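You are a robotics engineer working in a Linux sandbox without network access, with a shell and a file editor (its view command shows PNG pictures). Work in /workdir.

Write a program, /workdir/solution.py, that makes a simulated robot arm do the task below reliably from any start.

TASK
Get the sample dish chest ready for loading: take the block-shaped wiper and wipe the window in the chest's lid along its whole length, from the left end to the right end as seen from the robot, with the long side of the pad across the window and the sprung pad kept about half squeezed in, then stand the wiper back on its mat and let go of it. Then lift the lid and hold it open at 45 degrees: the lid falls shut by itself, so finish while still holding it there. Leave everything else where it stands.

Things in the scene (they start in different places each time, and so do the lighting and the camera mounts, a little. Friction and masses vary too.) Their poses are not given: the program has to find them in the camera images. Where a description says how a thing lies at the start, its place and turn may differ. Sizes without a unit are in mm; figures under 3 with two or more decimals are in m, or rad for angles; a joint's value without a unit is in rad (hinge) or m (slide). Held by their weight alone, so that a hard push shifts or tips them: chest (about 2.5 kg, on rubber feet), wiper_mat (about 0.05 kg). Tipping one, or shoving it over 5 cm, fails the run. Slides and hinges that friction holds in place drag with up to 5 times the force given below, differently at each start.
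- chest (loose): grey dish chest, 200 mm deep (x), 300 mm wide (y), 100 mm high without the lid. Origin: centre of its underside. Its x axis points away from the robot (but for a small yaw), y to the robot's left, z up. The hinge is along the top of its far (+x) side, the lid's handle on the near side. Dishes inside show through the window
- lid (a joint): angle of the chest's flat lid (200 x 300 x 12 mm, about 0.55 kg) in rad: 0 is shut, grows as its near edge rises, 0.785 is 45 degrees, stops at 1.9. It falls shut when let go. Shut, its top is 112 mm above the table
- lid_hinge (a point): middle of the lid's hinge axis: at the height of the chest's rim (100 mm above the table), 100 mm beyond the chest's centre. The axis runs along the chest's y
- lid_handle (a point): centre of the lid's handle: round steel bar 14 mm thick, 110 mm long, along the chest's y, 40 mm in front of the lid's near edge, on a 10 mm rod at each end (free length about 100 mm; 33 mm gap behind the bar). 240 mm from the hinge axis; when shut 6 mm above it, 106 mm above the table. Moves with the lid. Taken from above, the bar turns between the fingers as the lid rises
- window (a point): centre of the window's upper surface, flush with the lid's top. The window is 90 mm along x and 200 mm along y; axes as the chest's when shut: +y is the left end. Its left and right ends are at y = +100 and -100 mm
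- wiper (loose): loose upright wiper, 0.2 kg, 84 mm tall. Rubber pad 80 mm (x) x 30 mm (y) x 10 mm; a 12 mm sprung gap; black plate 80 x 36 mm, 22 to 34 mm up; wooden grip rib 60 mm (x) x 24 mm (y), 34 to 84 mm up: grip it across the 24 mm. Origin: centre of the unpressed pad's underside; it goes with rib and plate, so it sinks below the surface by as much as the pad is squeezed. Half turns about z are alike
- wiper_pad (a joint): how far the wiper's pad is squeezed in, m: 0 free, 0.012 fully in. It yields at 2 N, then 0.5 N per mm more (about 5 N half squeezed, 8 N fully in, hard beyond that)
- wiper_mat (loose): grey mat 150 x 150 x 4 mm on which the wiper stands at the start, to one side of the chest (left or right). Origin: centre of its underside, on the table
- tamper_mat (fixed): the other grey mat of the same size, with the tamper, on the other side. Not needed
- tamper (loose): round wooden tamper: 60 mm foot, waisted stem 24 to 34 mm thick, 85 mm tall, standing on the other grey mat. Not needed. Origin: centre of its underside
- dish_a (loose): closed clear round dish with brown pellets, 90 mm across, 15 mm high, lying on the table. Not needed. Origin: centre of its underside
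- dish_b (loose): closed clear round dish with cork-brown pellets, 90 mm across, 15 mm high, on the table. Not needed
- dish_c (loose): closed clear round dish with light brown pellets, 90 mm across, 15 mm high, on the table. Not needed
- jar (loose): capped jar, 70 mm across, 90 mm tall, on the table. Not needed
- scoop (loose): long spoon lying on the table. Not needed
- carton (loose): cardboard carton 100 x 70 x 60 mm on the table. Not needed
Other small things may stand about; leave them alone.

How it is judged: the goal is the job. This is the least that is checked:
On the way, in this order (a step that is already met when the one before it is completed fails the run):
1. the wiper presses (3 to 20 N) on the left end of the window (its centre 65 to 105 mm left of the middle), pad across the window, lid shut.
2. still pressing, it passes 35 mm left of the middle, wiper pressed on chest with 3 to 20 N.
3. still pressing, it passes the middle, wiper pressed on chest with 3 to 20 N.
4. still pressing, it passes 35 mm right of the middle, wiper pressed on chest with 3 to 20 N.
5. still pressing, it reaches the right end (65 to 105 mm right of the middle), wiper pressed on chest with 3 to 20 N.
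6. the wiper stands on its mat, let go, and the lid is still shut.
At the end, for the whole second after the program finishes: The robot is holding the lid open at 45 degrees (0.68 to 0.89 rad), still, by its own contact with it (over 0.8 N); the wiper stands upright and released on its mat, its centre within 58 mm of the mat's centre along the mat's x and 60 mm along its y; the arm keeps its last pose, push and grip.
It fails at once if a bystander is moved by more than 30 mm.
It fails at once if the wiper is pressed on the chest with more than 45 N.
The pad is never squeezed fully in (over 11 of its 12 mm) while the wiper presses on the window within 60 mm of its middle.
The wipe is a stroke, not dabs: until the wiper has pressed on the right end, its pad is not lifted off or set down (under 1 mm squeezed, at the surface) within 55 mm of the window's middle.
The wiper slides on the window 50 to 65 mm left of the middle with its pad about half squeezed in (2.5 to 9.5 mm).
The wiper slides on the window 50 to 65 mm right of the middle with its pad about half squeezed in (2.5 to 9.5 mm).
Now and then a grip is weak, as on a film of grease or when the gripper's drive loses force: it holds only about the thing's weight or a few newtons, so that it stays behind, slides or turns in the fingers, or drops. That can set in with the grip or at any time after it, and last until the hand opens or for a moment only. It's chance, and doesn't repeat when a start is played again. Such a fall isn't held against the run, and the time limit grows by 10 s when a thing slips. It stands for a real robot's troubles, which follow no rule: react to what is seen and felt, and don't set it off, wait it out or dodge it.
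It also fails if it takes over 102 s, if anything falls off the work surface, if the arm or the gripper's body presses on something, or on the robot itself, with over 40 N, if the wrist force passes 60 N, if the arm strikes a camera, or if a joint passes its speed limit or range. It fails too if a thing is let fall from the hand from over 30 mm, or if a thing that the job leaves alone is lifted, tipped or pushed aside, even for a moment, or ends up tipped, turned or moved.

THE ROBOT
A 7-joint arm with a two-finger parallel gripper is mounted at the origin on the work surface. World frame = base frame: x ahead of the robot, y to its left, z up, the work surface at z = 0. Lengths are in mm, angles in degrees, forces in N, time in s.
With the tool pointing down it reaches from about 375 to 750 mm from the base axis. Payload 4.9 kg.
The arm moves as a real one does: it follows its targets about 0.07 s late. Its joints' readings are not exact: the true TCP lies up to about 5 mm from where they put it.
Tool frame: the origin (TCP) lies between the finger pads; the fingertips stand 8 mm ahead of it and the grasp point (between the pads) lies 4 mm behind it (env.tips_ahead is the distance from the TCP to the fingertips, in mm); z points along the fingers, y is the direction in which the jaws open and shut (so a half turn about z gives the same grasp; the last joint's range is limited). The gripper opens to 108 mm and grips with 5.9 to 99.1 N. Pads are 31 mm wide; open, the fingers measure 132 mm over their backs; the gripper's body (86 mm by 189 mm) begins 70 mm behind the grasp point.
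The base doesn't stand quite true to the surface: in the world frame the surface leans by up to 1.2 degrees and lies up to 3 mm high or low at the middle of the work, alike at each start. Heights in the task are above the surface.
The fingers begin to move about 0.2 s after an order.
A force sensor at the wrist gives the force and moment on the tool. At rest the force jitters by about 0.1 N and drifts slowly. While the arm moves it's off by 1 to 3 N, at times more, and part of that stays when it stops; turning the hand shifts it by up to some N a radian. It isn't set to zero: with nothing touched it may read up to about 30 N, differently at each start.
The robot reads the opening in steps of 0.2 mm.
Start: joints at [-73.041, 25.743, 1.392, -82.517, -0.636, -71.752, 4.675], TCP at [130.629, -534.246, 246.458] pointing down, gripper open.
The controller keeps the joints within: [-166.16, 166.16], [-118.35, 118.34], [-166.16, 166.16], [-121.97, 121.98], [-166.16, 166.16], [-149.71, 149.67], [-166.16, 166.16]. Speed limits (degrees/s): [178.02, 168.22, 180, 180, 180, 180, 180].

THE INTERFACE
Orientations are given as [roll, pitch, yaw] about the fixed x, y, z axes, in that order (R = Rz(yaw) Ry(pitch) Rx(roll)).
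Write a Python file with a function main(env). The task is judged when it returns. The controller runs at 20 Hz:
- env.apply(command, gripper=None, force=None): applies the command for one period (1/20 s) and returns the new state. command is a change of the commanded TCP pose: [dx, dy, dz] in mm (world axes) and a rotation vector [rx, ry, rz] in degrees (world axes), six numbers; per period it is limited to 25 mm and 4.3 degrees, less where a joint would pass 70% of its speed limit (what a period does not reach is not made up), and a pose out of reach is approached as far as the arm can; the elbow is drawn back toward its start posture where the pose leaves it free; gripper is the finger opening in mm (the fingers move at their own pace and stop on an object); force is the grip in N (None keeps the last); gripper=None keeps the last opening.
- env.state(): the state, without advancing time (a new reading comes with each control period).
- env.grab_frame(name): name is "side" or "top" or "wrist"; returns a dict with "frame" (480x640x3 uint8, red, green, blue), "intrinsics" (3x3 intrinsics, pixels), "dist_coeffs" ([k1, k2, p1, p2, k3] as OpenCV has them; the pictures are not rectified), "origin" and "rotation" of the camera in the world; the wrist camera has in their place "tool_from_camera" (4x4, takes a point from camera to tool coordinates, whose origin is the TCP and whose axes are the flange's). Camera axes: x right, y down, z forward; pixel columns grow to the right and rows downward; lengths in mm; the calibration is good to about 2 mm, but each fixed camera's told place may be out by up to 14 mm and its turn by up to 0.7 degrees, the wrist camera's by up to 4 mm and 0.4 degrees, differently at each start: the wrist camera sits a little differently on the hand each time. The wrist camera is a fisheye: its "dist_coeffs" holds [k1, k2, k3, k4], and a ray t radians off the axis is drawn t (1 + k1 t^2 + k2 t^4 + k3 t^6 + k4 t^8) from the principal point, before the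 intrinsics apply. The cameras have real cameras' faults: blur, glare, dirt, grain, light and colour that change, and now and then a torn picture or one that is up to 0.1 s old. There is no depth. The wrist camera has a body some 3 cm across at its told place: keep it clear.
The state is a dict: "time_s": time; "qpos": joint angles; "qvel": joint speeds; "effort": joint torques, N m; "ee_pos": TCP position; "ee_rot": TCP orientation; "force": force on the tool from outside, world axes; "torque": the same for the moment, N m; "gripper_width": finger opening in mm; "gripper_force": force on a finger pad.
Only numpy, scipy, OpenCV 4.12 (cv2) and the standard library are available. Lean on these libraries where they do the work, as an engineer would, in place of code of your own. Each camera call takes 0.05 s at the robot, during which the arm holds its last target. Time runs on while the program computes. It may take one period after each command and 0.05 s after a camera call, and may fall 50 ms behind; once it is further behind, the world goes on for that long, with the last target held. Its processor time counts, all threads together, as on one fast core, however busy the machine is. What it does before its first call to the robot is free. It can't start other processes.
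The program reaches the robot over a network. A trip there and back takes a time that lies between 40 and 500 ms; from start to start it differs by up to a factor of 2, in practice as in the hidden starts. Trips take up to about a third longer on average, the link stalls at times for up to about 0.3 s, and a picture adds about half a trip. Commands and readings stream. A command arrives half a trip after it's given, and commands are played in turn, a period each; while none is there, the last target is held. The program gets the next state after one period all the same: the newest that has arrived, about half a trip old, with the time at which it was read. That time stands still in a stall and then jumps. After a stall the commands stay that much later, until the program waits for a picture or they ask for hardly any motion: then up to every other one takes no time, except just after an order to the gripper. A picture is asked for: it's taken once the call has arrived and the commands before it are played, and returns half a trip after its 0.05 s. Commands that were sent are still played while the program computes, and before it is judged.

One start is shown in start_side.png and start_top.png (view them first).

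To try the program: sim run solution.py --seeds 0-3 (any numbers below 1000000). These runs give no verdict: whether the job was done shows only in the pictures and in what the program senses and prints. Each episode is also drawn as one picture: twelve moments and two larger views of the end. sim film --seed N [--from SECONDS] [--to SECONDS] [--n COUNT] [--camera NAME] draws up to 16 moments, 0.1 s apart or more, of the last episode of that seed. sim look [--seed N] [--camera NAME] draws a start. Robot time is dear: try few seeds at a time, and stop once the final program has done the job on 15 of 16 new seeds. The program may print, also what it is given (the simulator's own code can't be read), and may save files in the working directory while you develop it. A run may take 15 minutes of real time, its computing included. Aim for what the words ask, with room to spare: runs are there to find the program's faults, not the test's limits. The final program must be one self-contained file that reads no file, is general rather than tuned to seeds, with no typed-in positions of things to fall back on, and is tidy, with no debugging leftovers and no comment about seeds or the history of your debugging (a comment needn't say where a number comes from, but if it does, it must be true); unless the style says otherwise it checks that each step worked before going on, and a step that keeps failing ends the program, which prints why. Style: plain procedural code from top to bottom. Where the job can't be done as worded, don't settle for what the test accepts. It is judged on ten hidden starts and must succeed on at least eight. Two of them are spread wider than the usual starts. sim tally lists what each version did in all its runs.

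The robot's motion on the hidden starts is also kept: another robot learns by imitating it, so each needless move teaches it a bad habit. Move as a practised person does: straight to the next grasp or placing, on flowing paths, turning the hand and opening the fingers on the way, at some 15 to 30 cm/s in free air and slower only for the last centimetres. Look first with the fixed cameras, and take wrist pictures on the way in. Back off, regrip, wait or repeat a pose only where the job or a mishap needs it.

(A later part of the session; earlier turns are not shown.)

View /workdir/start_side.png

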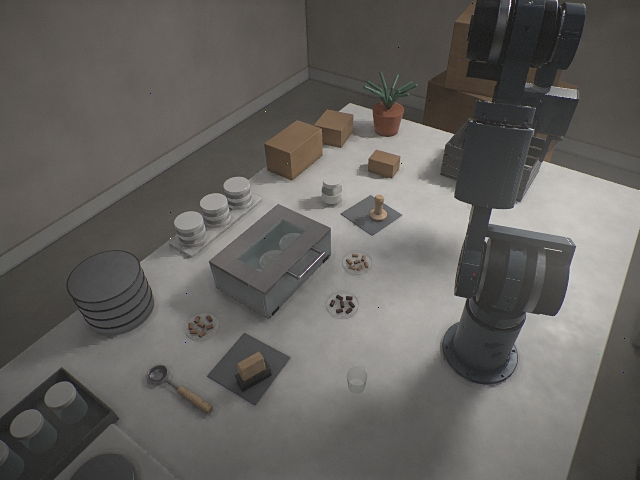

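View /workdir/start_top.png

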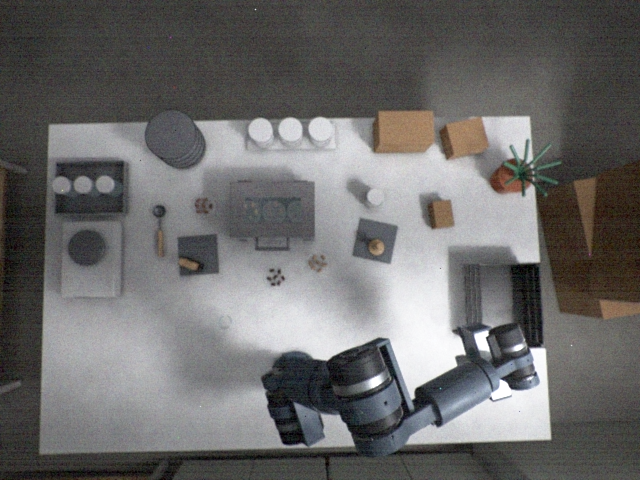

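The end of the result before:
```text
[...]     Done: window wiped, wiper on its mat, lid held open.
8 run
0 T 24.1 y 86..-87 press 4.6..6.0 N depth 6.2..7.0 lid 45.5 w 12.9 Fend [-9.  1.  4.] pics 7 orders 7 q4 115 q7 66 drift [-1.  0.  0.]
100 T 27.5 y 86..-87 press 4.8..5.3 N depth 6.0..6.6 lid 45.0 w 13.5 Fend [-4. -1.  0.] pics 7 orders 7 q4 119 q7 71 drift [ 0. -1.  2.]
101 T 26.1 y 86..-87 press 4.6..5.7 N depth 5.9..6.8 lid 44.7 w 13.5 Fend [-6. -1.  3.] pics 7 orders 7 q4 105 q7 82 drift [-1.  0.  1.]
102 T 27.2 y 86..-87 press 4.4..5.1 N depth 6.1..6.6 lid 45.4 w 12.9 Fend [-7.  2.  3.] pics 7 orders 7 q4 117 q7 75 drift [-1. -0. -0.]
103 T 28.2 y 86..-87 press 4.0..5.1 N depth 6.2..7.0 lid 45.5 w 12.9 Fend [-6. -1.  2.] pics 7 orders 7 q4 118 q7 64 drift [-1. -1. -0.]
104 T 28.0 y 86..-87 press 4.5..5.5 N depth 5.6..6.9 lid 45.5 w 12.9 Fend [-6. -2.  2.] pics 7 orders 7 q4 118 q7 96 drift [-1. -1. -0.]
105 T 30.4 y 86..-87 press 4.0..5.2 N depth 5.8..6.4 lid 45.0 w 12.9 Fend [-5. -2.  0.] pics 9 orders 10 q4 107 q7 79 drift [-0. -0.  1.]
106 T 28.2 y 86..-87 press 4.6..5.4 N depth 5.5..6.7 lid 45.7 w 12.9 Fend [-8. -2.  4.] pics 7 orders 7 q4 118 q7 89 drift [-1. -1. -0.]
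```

```bash
cd /workdir; python3 dev/plot.py 105,0 3 13; mv m.png m2.png; python3 dev/replay.py 105,100,103,0
```

View /workdir/m.png

View /workdir/m2.png

```text
105 wiper [ 431.7 -369.   -20.   -87.6] mat [ 451.3 -368.6  -24.     1.3] 0.99 0.98
  chest [629.9  45.1 -13.   -0.4] prior err [  0.   -2.4 -11.   -0.1] [-2.8 42.4] 0.78 0.95
  chest2 [1.8 1.9 0.  0. ] [491.7  48.   93. ] 0.64
100 wiper [363.  333.7  -1.9  85.3] mat [395.4 358.1  -5.9  13.3] 0.97 0.67
  chest [560.1  24.4  -7.4 -10.5] prior err [ 2.   1.7  1.5 -0.2] [-0.  48.6] 0.76 0.99
  chest2 [ 2.6 -1.3  0.  -0. ] [425.   48.6  98.6] 0.72
103 wiper [405.5 236.4   0.3  13.3] mat [388.5 211.2  -3.7   4.8] 0.82 0.89
  chest [ 529.4 -156.3   -7.3    8.3] prior err [ 0.8 -2.2  3.6  0.3] [-0.3 45.3] 0.92 0.99
  chest2 [-0.5  2.2  0.   0. ] [ 390.4 -174.2   98.7] 0.70
0 wiper [ 394.7 -260.3  -10.8  -22.3] mat [ 387.1 -236.3  -14.8    7.5] 1.00 0.84
  chest [569.4  55.4 -11.4 -11.6] prior err [ 1.6  0.2 -3.4 -0.1] [-1.7 40.6] 0.64 0.96
  chest2 [ 2.7 -2.   0.   0. ] [435.   81.5  94.6] 0.65
```

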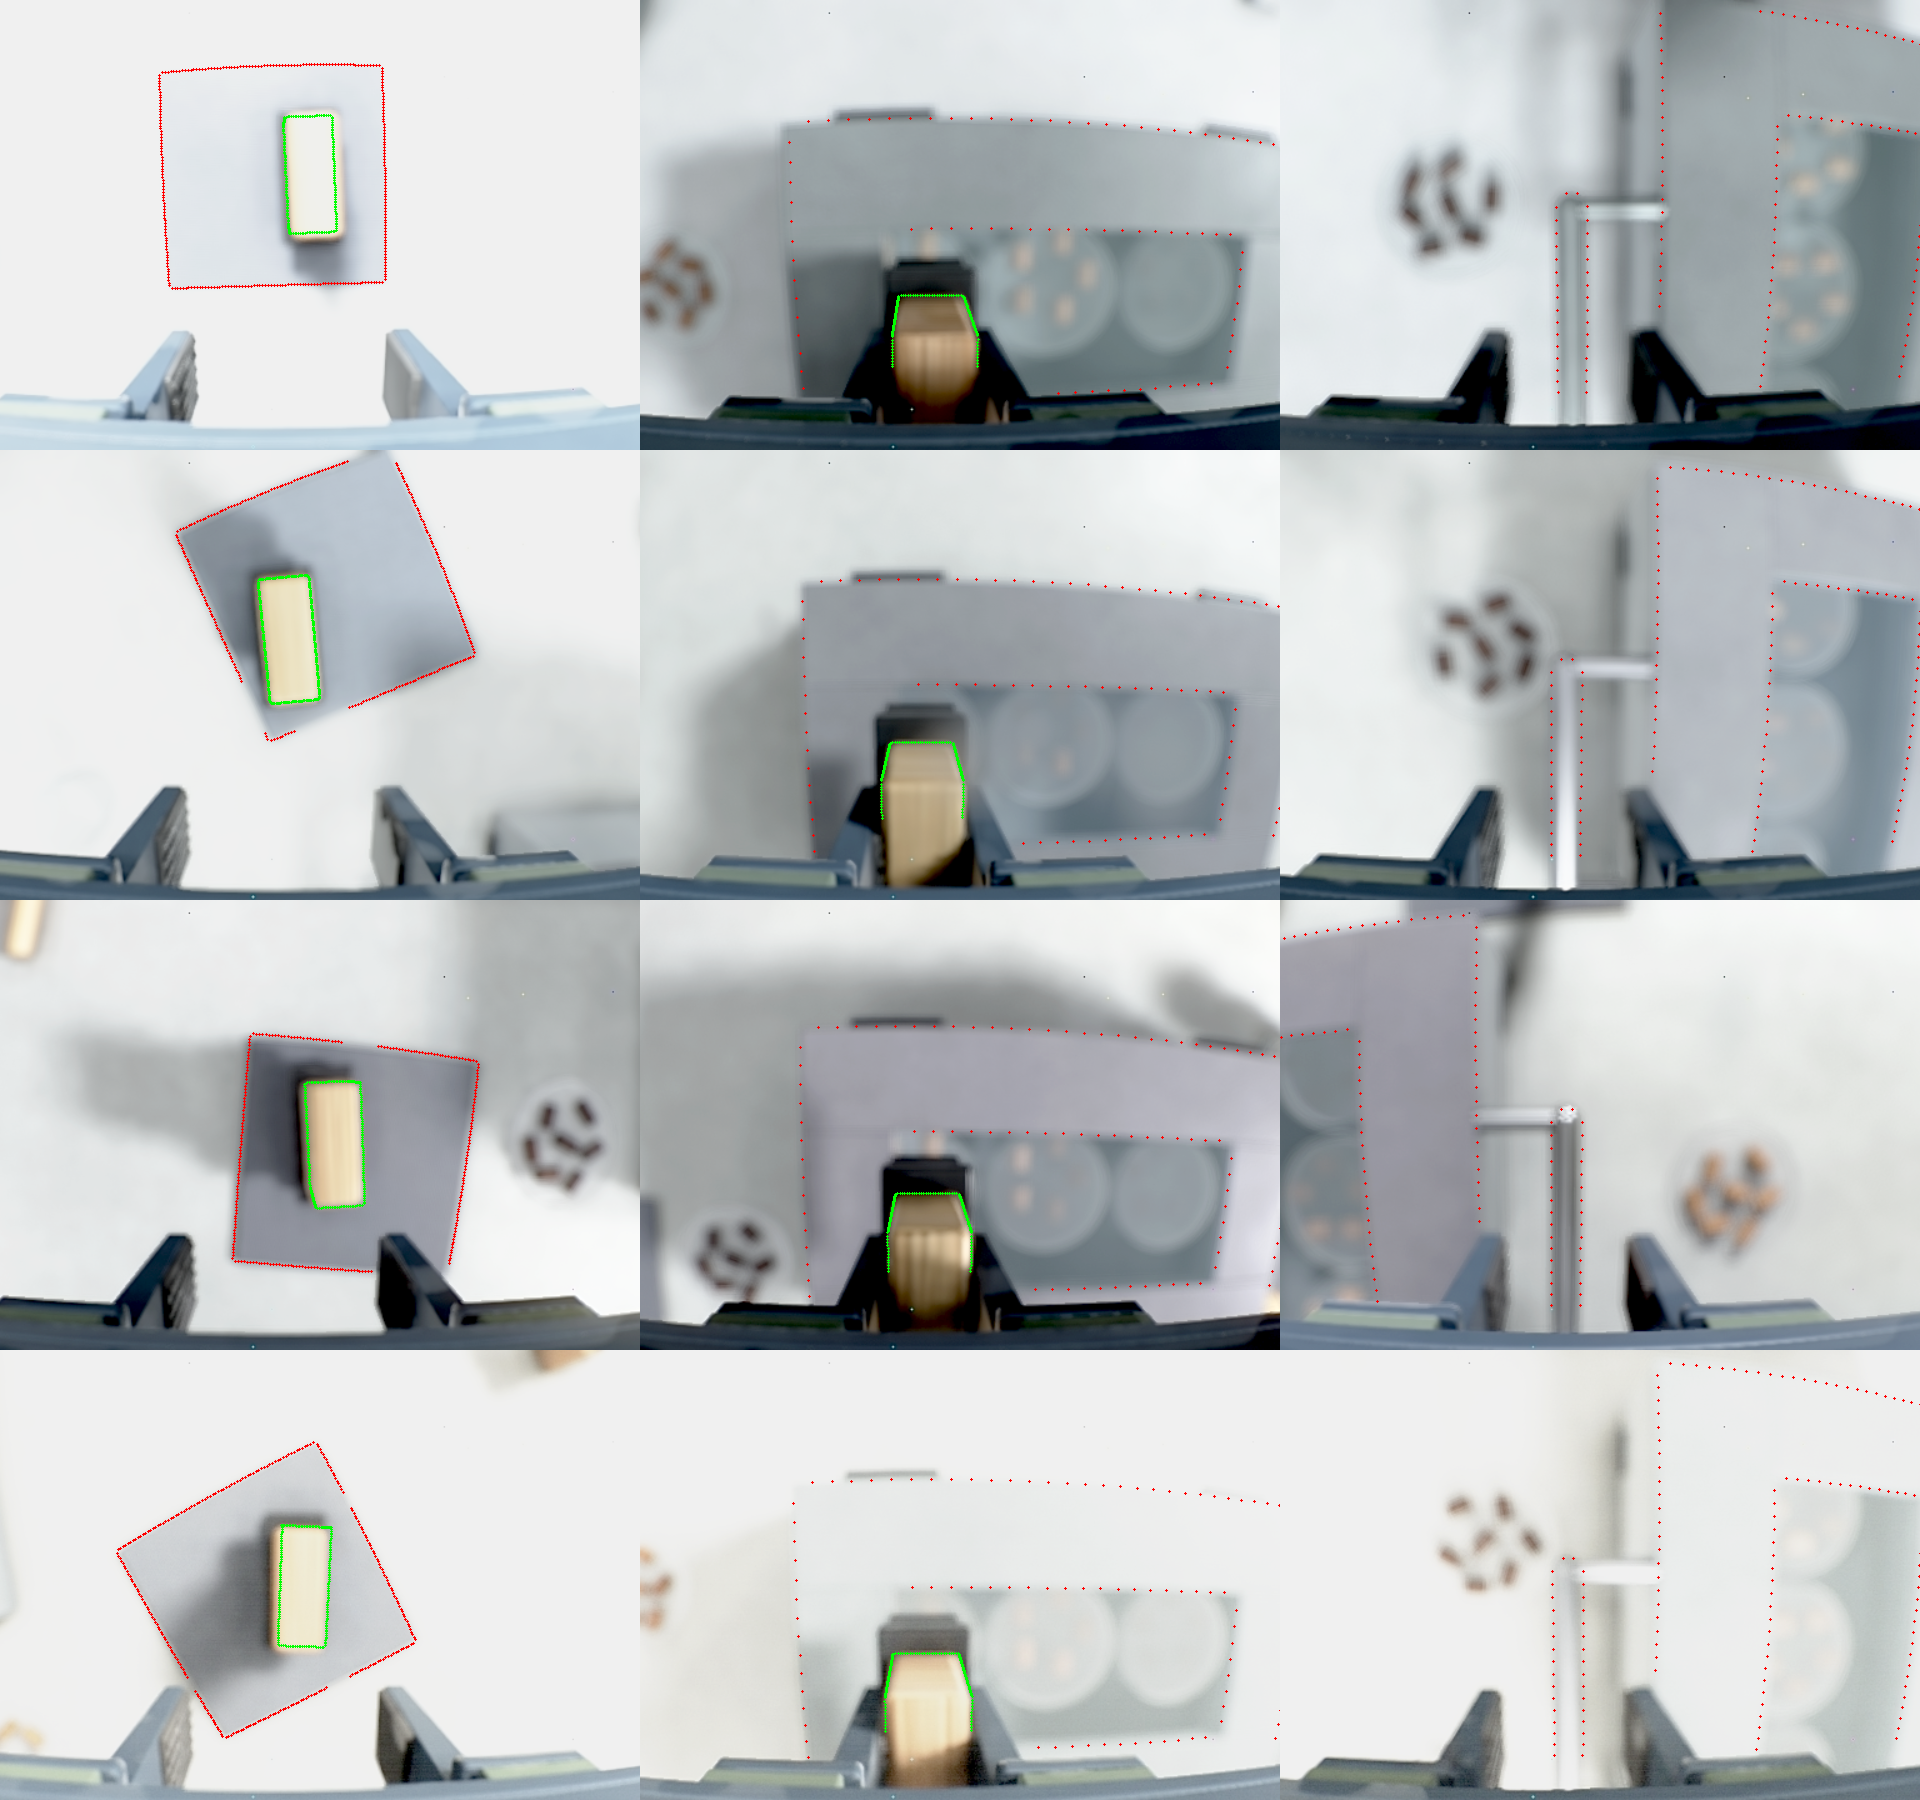

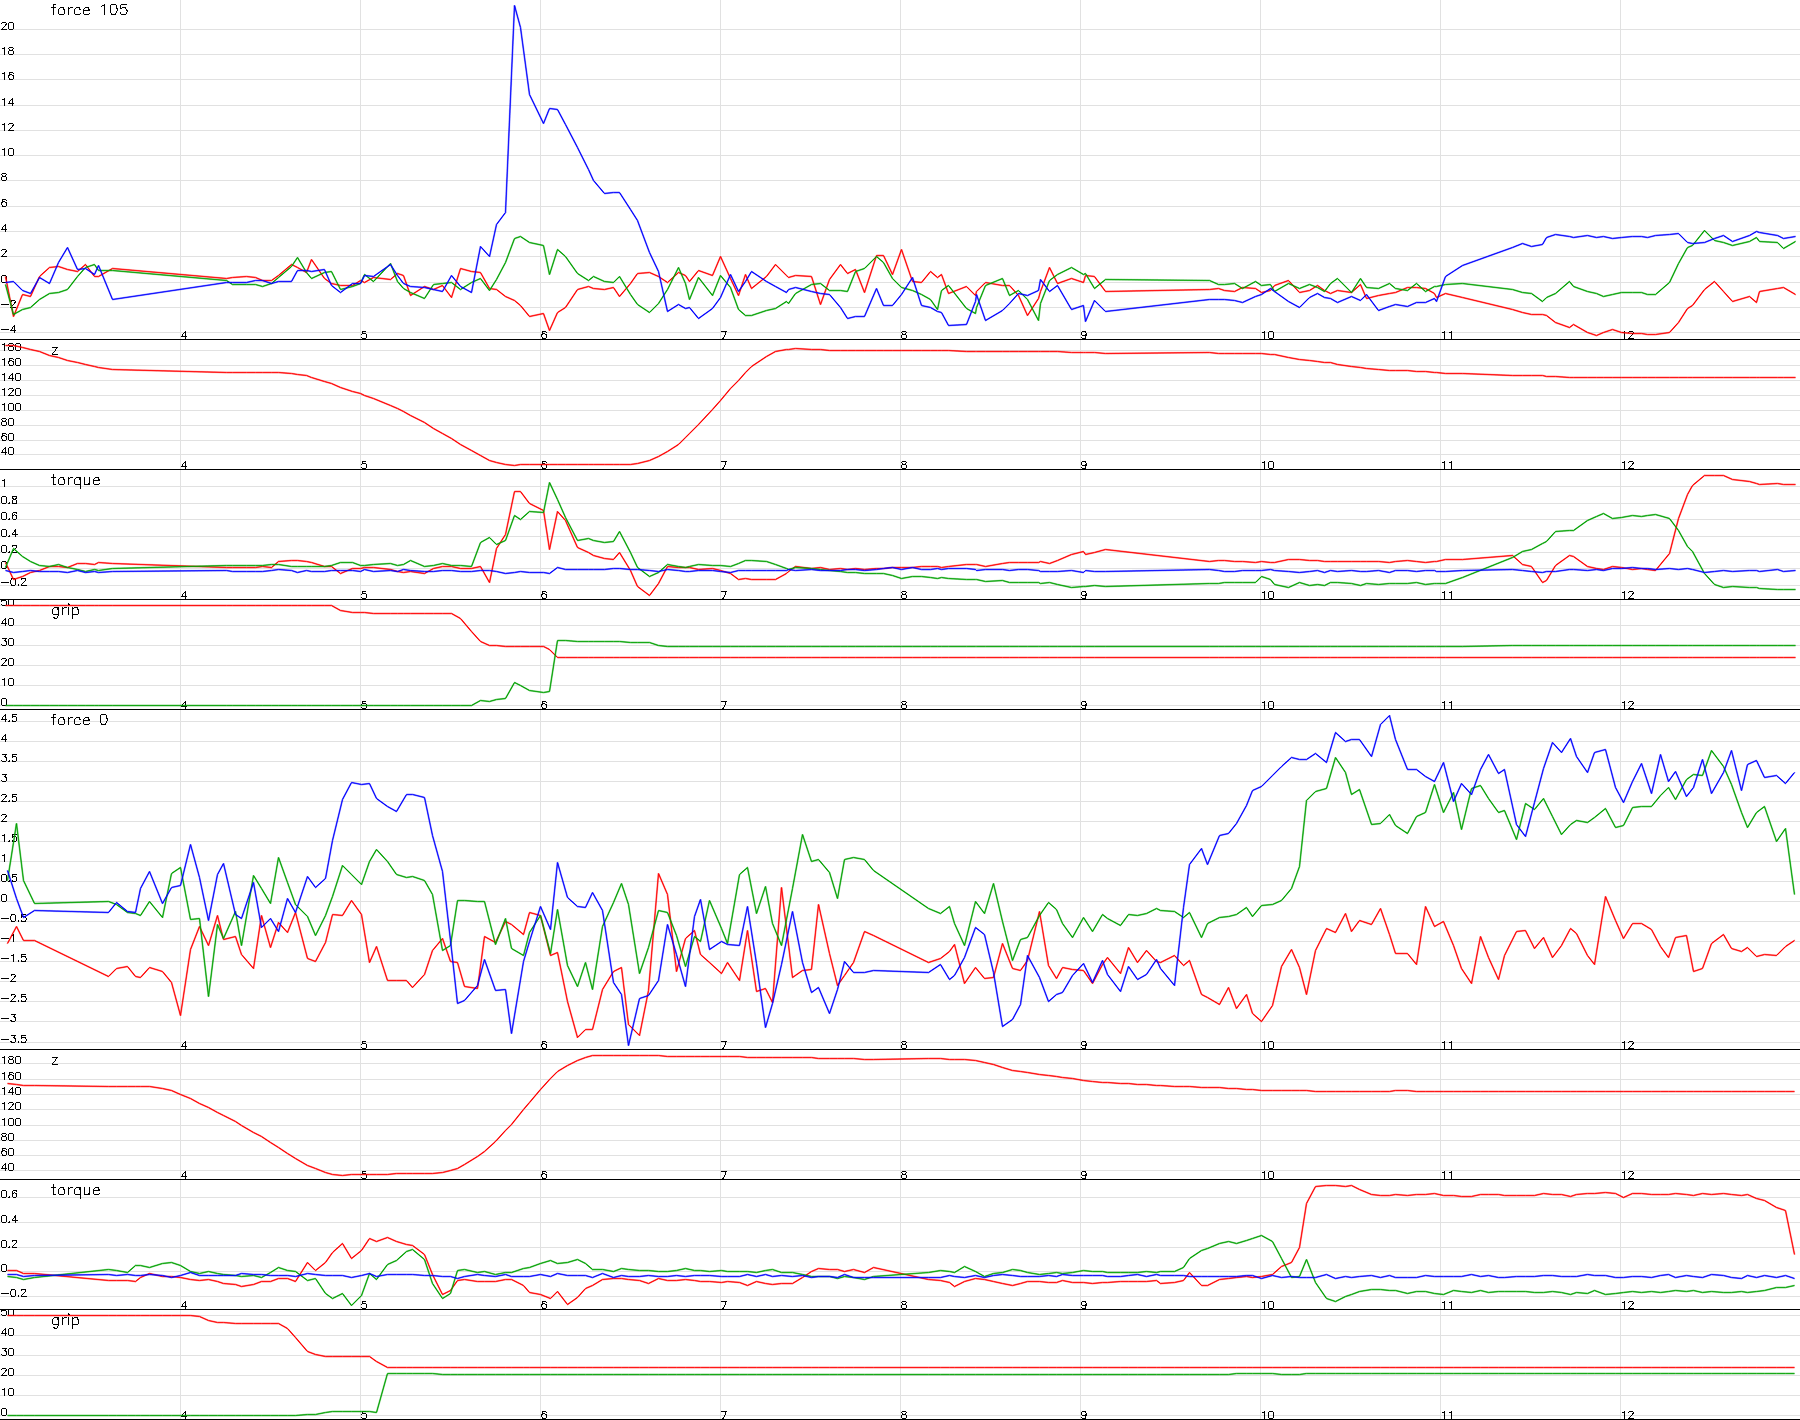

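```bash
cd /workdir; PYTHONPATH=dev python3 - <<'E'
from ed import *
rep('TRIES = 4\n','TABLE_PLAY = 7.0  # how far from z = 0 a picture may put the table\nTRIES = 4\n')
between('def levelled','def raised','''def on_table(T):
    """The pose made level and kept near the table: glare shrinks dark things, which then seem to lie deeper."""
    return pose([*T[:2, 3], np.clip(T[2, 3], -TABLE_PLAY, TABLE_PLAY)], [0, 0, yaw_of(T)])


''')
rep('levelled(found)','on_table(found)')
between('        mat_share, fitted = fit_edges','    raise RuntimeError("the wrist camera does not show the wiper on','''        shifted = pose((found - wiper)[:3, 3]) @ mat
        share, fitted = fit_edges(around, shifted, box_edges(MAT), [], [10, 10, 5, 0, 0, 4], [26, 8, 3])
        fitted = on_table(fitted) if share > 0.65 else shifted
        found[2, 3] = fitted[2, 3] + MAT_TOP
        share, found = fit_rib(view, found, [6, 6, 0, 0, 0, 6], [16, 6, 4])
        if share > 0.55:
            return found, fitted
''')
rep('''    for _ in range(TRIES):
        view = wrist_view(arm)
        around = dict(view, blockers=[*view["blockers"], (hand_pose''','''    for search in (26, 44, 14, 60):
        view = wrist_view(arm)
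        around = dict(view, blockers=[*view["blockers"], (hand_pose''')
rep('0.3, 0.3, 3], [26, 8, 3]','0.3, 0.3, 3], [search, 8, 3]')
rep('((-12, -5, -12), (12, 5, 12))','((-15, -6, -20), (15, 6, 20))')
save()
E
cat > dev/stress.py <<'E'
import sys,pickle; sys.path.insert(0,'/workdir')
import solution as S, numpy as np, cv2
from multiprocessing import Pool
np.set_printoptions(precision=1,suppress=True,linewidth=200)
cv2.setNumThreads(1)
fe=S.fit_edges; sh=[]
def fit(*a): r=fe(*a); sh.append(round(float(r[0]),2)); return r
S.fit_edges=fit; S.TRIES=1
rng=np.random.default_rng(0)
def spoil(f,g):
    im=f['frame'].astype(float); top=np.percentile(im,99.5,axis=(0,1))
    if g>1: im=np.minimum(im*g,top)
    elif g<1: im=im*g-8+cv2.GaussianBlur(rng.normal(0,4,im.shape),(0,0),.7)
    return dict(f,frame=np.uint8(np.clip(im,0,255)))
class Env:
    g=1
    def grab_frame(s,n): return spoil(s.l[2],s.g) if n=='wrist' else s.fixed[n]
    def state(s): return s.l[3]
    def apply(s,*a,**k): return s.l[3]
def one(seed):
    L=[l for l in pickle.load(open('/workdir/data/run%s.pkl'%seed,'rb')) if l[0]=='f']
    W=[l for l in L if l[1]=='wrist']; out=[]
    e=Env(); e.fixed={n:[l[2] for l in L if l[1]==n][0] for n in('top','side')}; e.l=W[0]
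    arm={'env':e,'state':e.state(),'forces':[],'stale':0,'opening':None}; arm['target']=S.hand_pose(arm)
    arm['mount']=S.find_camera_mount(arm); chest,mat,wiper=S.survey(arm)
    e.l=W[1]; w0,m0=S.locate_wiper(arm,wiper,mat); chest=S.pose((m0-mat)[:3,3])@chest
    Wc=[l for l in W if abs(l[3]['gripper_width']-24)<2][-1]; e.l=Wc; c0=S.locate_chest(arm,chest)[0]
    for name,l,f in (('mount',W[0],lambda:S.find_camera_mount(arm)),('wiper',W[1],lambda:S.locate_wiper(arm,wiper,mat)[0]),('mat',W[1],lambda:S.locate_wiper(arm,wiper,mat)[1]),('chest',Wc,lambda:S.locate_chest(arm,chest)[0]),
        ('inhand',Wc,lambda:S.pose([*S.locate_in_hand(arm,S.wrist_view(arm))*[1,.4],0])),('handle',W[-1],lambda:S.locate_handle(arm,c0))):
        e.l=l; e.g=1; ref=f()
        for g in (1.4,2,2.8,.35):
            e.g=g; sh.clear()
            try:
                T=f(); d=np.r_[(T-ref)[:2,3],S.yaw_of(T)-S.yaw_of(ref)]
                if np.abs(d).max()>(12 if name=='mat' else 3.5): out.append((name,g,seed,str(d),list(sh)))
            except RuntimeError: 
                if name!='mat': out.append((name,g,seed,'FAIL',list(sh)))
    return out
seeds=[0,4,7,8,9,10,11,12,13,14,15,16,17,18,*range(100,107)]+[int(a) for a in sys.argv[1:]]
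with Pool(4) as p:
    for o in sorted(sum(p.map(one,seeds),[])): print(*o)
print(len(seeds),'seeds')
E
python3 dev/stress.py
```

```text
chest 0.35 0 FAIL [0.44, 0.41, 0.43, 0.44]
chest 1.4 0 FAIL [0.18, 0.11, 0.28, 0.11]
chest 1.4 16 FAIL [0.38, 0.38, 0.39, 0.36]
chest 2 0 FAIL [0.0, 0.01, 0.0, 0.0]
chest 2 8 FAIL [0.45, 0.47, 0.44, 0.5]
chest 2 9 FAIL [0.02, 0.05, 0.0, 0.05]
chest 2 16 FAIL [0.11, 0.07, 0.13, 0.05]
chest 2 17 FAIL [0.5, 0.48, 0.5, 0.48]
chest 2 102 FAIL [0.5, 0.5, 0.48, 0.49]
chest 2 106 FAIL [0.45, 0.46, 0.46, 0.45]
chest 2.8 0 FAIL [0.0, 0.0, 0.0, 0.0]
chest 2.8 4 FAIL [0.35, 0.22, 0.34, 0.23]
chest 2.8 7 FAIL [0.41, 0.4, 0.4, 0.38]
chest 2.8 8 FAIL [0.19, 0.21, 0.21, 0.09]
chest 2.8 9 FAIL [0.0, 0.0, 0.0, 0.0]
chest 2.8 10 FAIL [0.33, 0.33, 0.33, 0.25]
chest 2.8 11 FAIL [0.43, 0.44, 0.43, 0.37]
chest 2.8 12 FAIL [0.35, 0.23, 0.33, 0.21]
chest 2.8 13 FAIL [0.34, 0.15, 0.33, 0.12]
chest 2.8 14 FAIL [0.3, 0.25, 0.29, 0.1]
chest 2.8 15 FAIL [0.38, 0.25, 0.38, 0.23]
chest 2.8 16 FAIL [0.0, 0.0, 0.0, 0.0]
chest 2.8 17 FAIL [0.32, 0.15, 0.32, 0.26]
chest 2.8 18 FAIL [0.33, 0.17, 0.3, 0.1]
chest 2.8 100 FAIL [0.31, 0.31, 0.31, 0.26]
chest 2.8 101 FAIL [0.46, 0.44, 0.44, 0.41]
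chest 2.8 102 FAIL [0.37, 0.37, 0.37, 0.36]
chest 2.8 103 FAIL [0.44, 0.44, 0.45, 0.3]
chest 2.8 104 FAIL [0.35, 0.2, 0.35, 0.28]
chest 2.8 105 FAIL [0.32, 0.32, 0.32, 0.3]
chest 2.8 106 FAIL [0.06, 0.07, 0.2, 0.06]
handle 1.4 0 [-1.4  4.7 -0.1] [0.06]
handle 1.4 10 [-0.9  3.6 -0. ] [0.29]
handle 2 0 [-1.4  4.7 -0.1] [0.0]
handle 2 10 [-0.9  3.6 -0. ] [0.03]
handle 2.8 0 [-1.4  4.7 -0.1] [0.0]
handle 2.8 10 [-0.9  3.6 -0. ] [0.0]
inhand 2.8 9 [ 2.9 -4.2  0. ] [0.88]
mat 2.8 13 [13.1  7.2  0.4] [0.14, 0.7]
mount 1.4 17 [ 8.4  0.3 -0.1] [0.78]
mount 2 0 FAIL [0.68]
mount 2 4 [ 8.4  0.4 -0.3] [0.74]
mount 2 7 [ 9.1  0.1 -0.2] [0.82]
mount 2 17 [ 8.4  0.3 -0.1] [0.78]
mount 2 103 FAIL [0.65]
mount 2.8 0 FAIL [0.37]
mount 2.8 4 [ 8.6  0.2 -0.2] [0.76]
mount 2.8 7 [ 9.1  0.1 -0.2] [0.82]
mount 2.8 8 [ 8.  -0.1 -0. ] [0.74]
mount 2.8 9 [ 7.2  1.3 -0.2] [0.73]
mount 2.8 17 [ 8.4  0.3 -0.1] [0.85]
mount 2.8 102 [ 8.1  0.1 -0.1] [0.89]
mount 2.8 103 FAIL [0.37]
mount 2.8 105 [ 6.9  1.  -0.5] [0.74]
mount 2.8 106 [8.6 0.  0.1] [0.84]
wiper 0.35 0 FAIL [0.98, 0.43]
wiper 1.4 105 FAIL [0.04, 0.54]
wiper 2 0 FAIL [0.08, 0.28]
wiper 2 11 FAIL [0.34, 0.44]
wiper 2 101 [-0.5  1.1  4.4] [0.81, 0.9]
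wiper 2 105 FAIL [0.0, 0.29]
wiper 2 106 [-0.5 -2.   4.4] [0.26, 0.87]
wiper 2.8 0 FAIL [0.03, 0.51]
wiper 2.8 8 FAIL [0.41, 0.37]
wiper 2.8 9 [-1.   1.1 -4.1] [0.03, 0.71]
wiper 2.8 11 FAIL [0.17, 0.35]
wiper 2.8 13 [10.9  3.5  2.1] [0.14, 0.7]
wiper 2.8 14 FAIL [0.38, 0.4]
wiper 2.8 15 FAIL [0.06, 0.52]
wiper 2.8 17 FAIL [0.37, 0.44]
wiper 2.8 100 FAIL [0.03, 0.49]
wiper 2.8 101 FAIL [0.08, 0.33]
wiper 2.8 103 [ 1.9  3.8 -0.4] [0.42, 0.67]
wiper 2.8 105 FAIL [0.0, 0.18]
21 seeds
```

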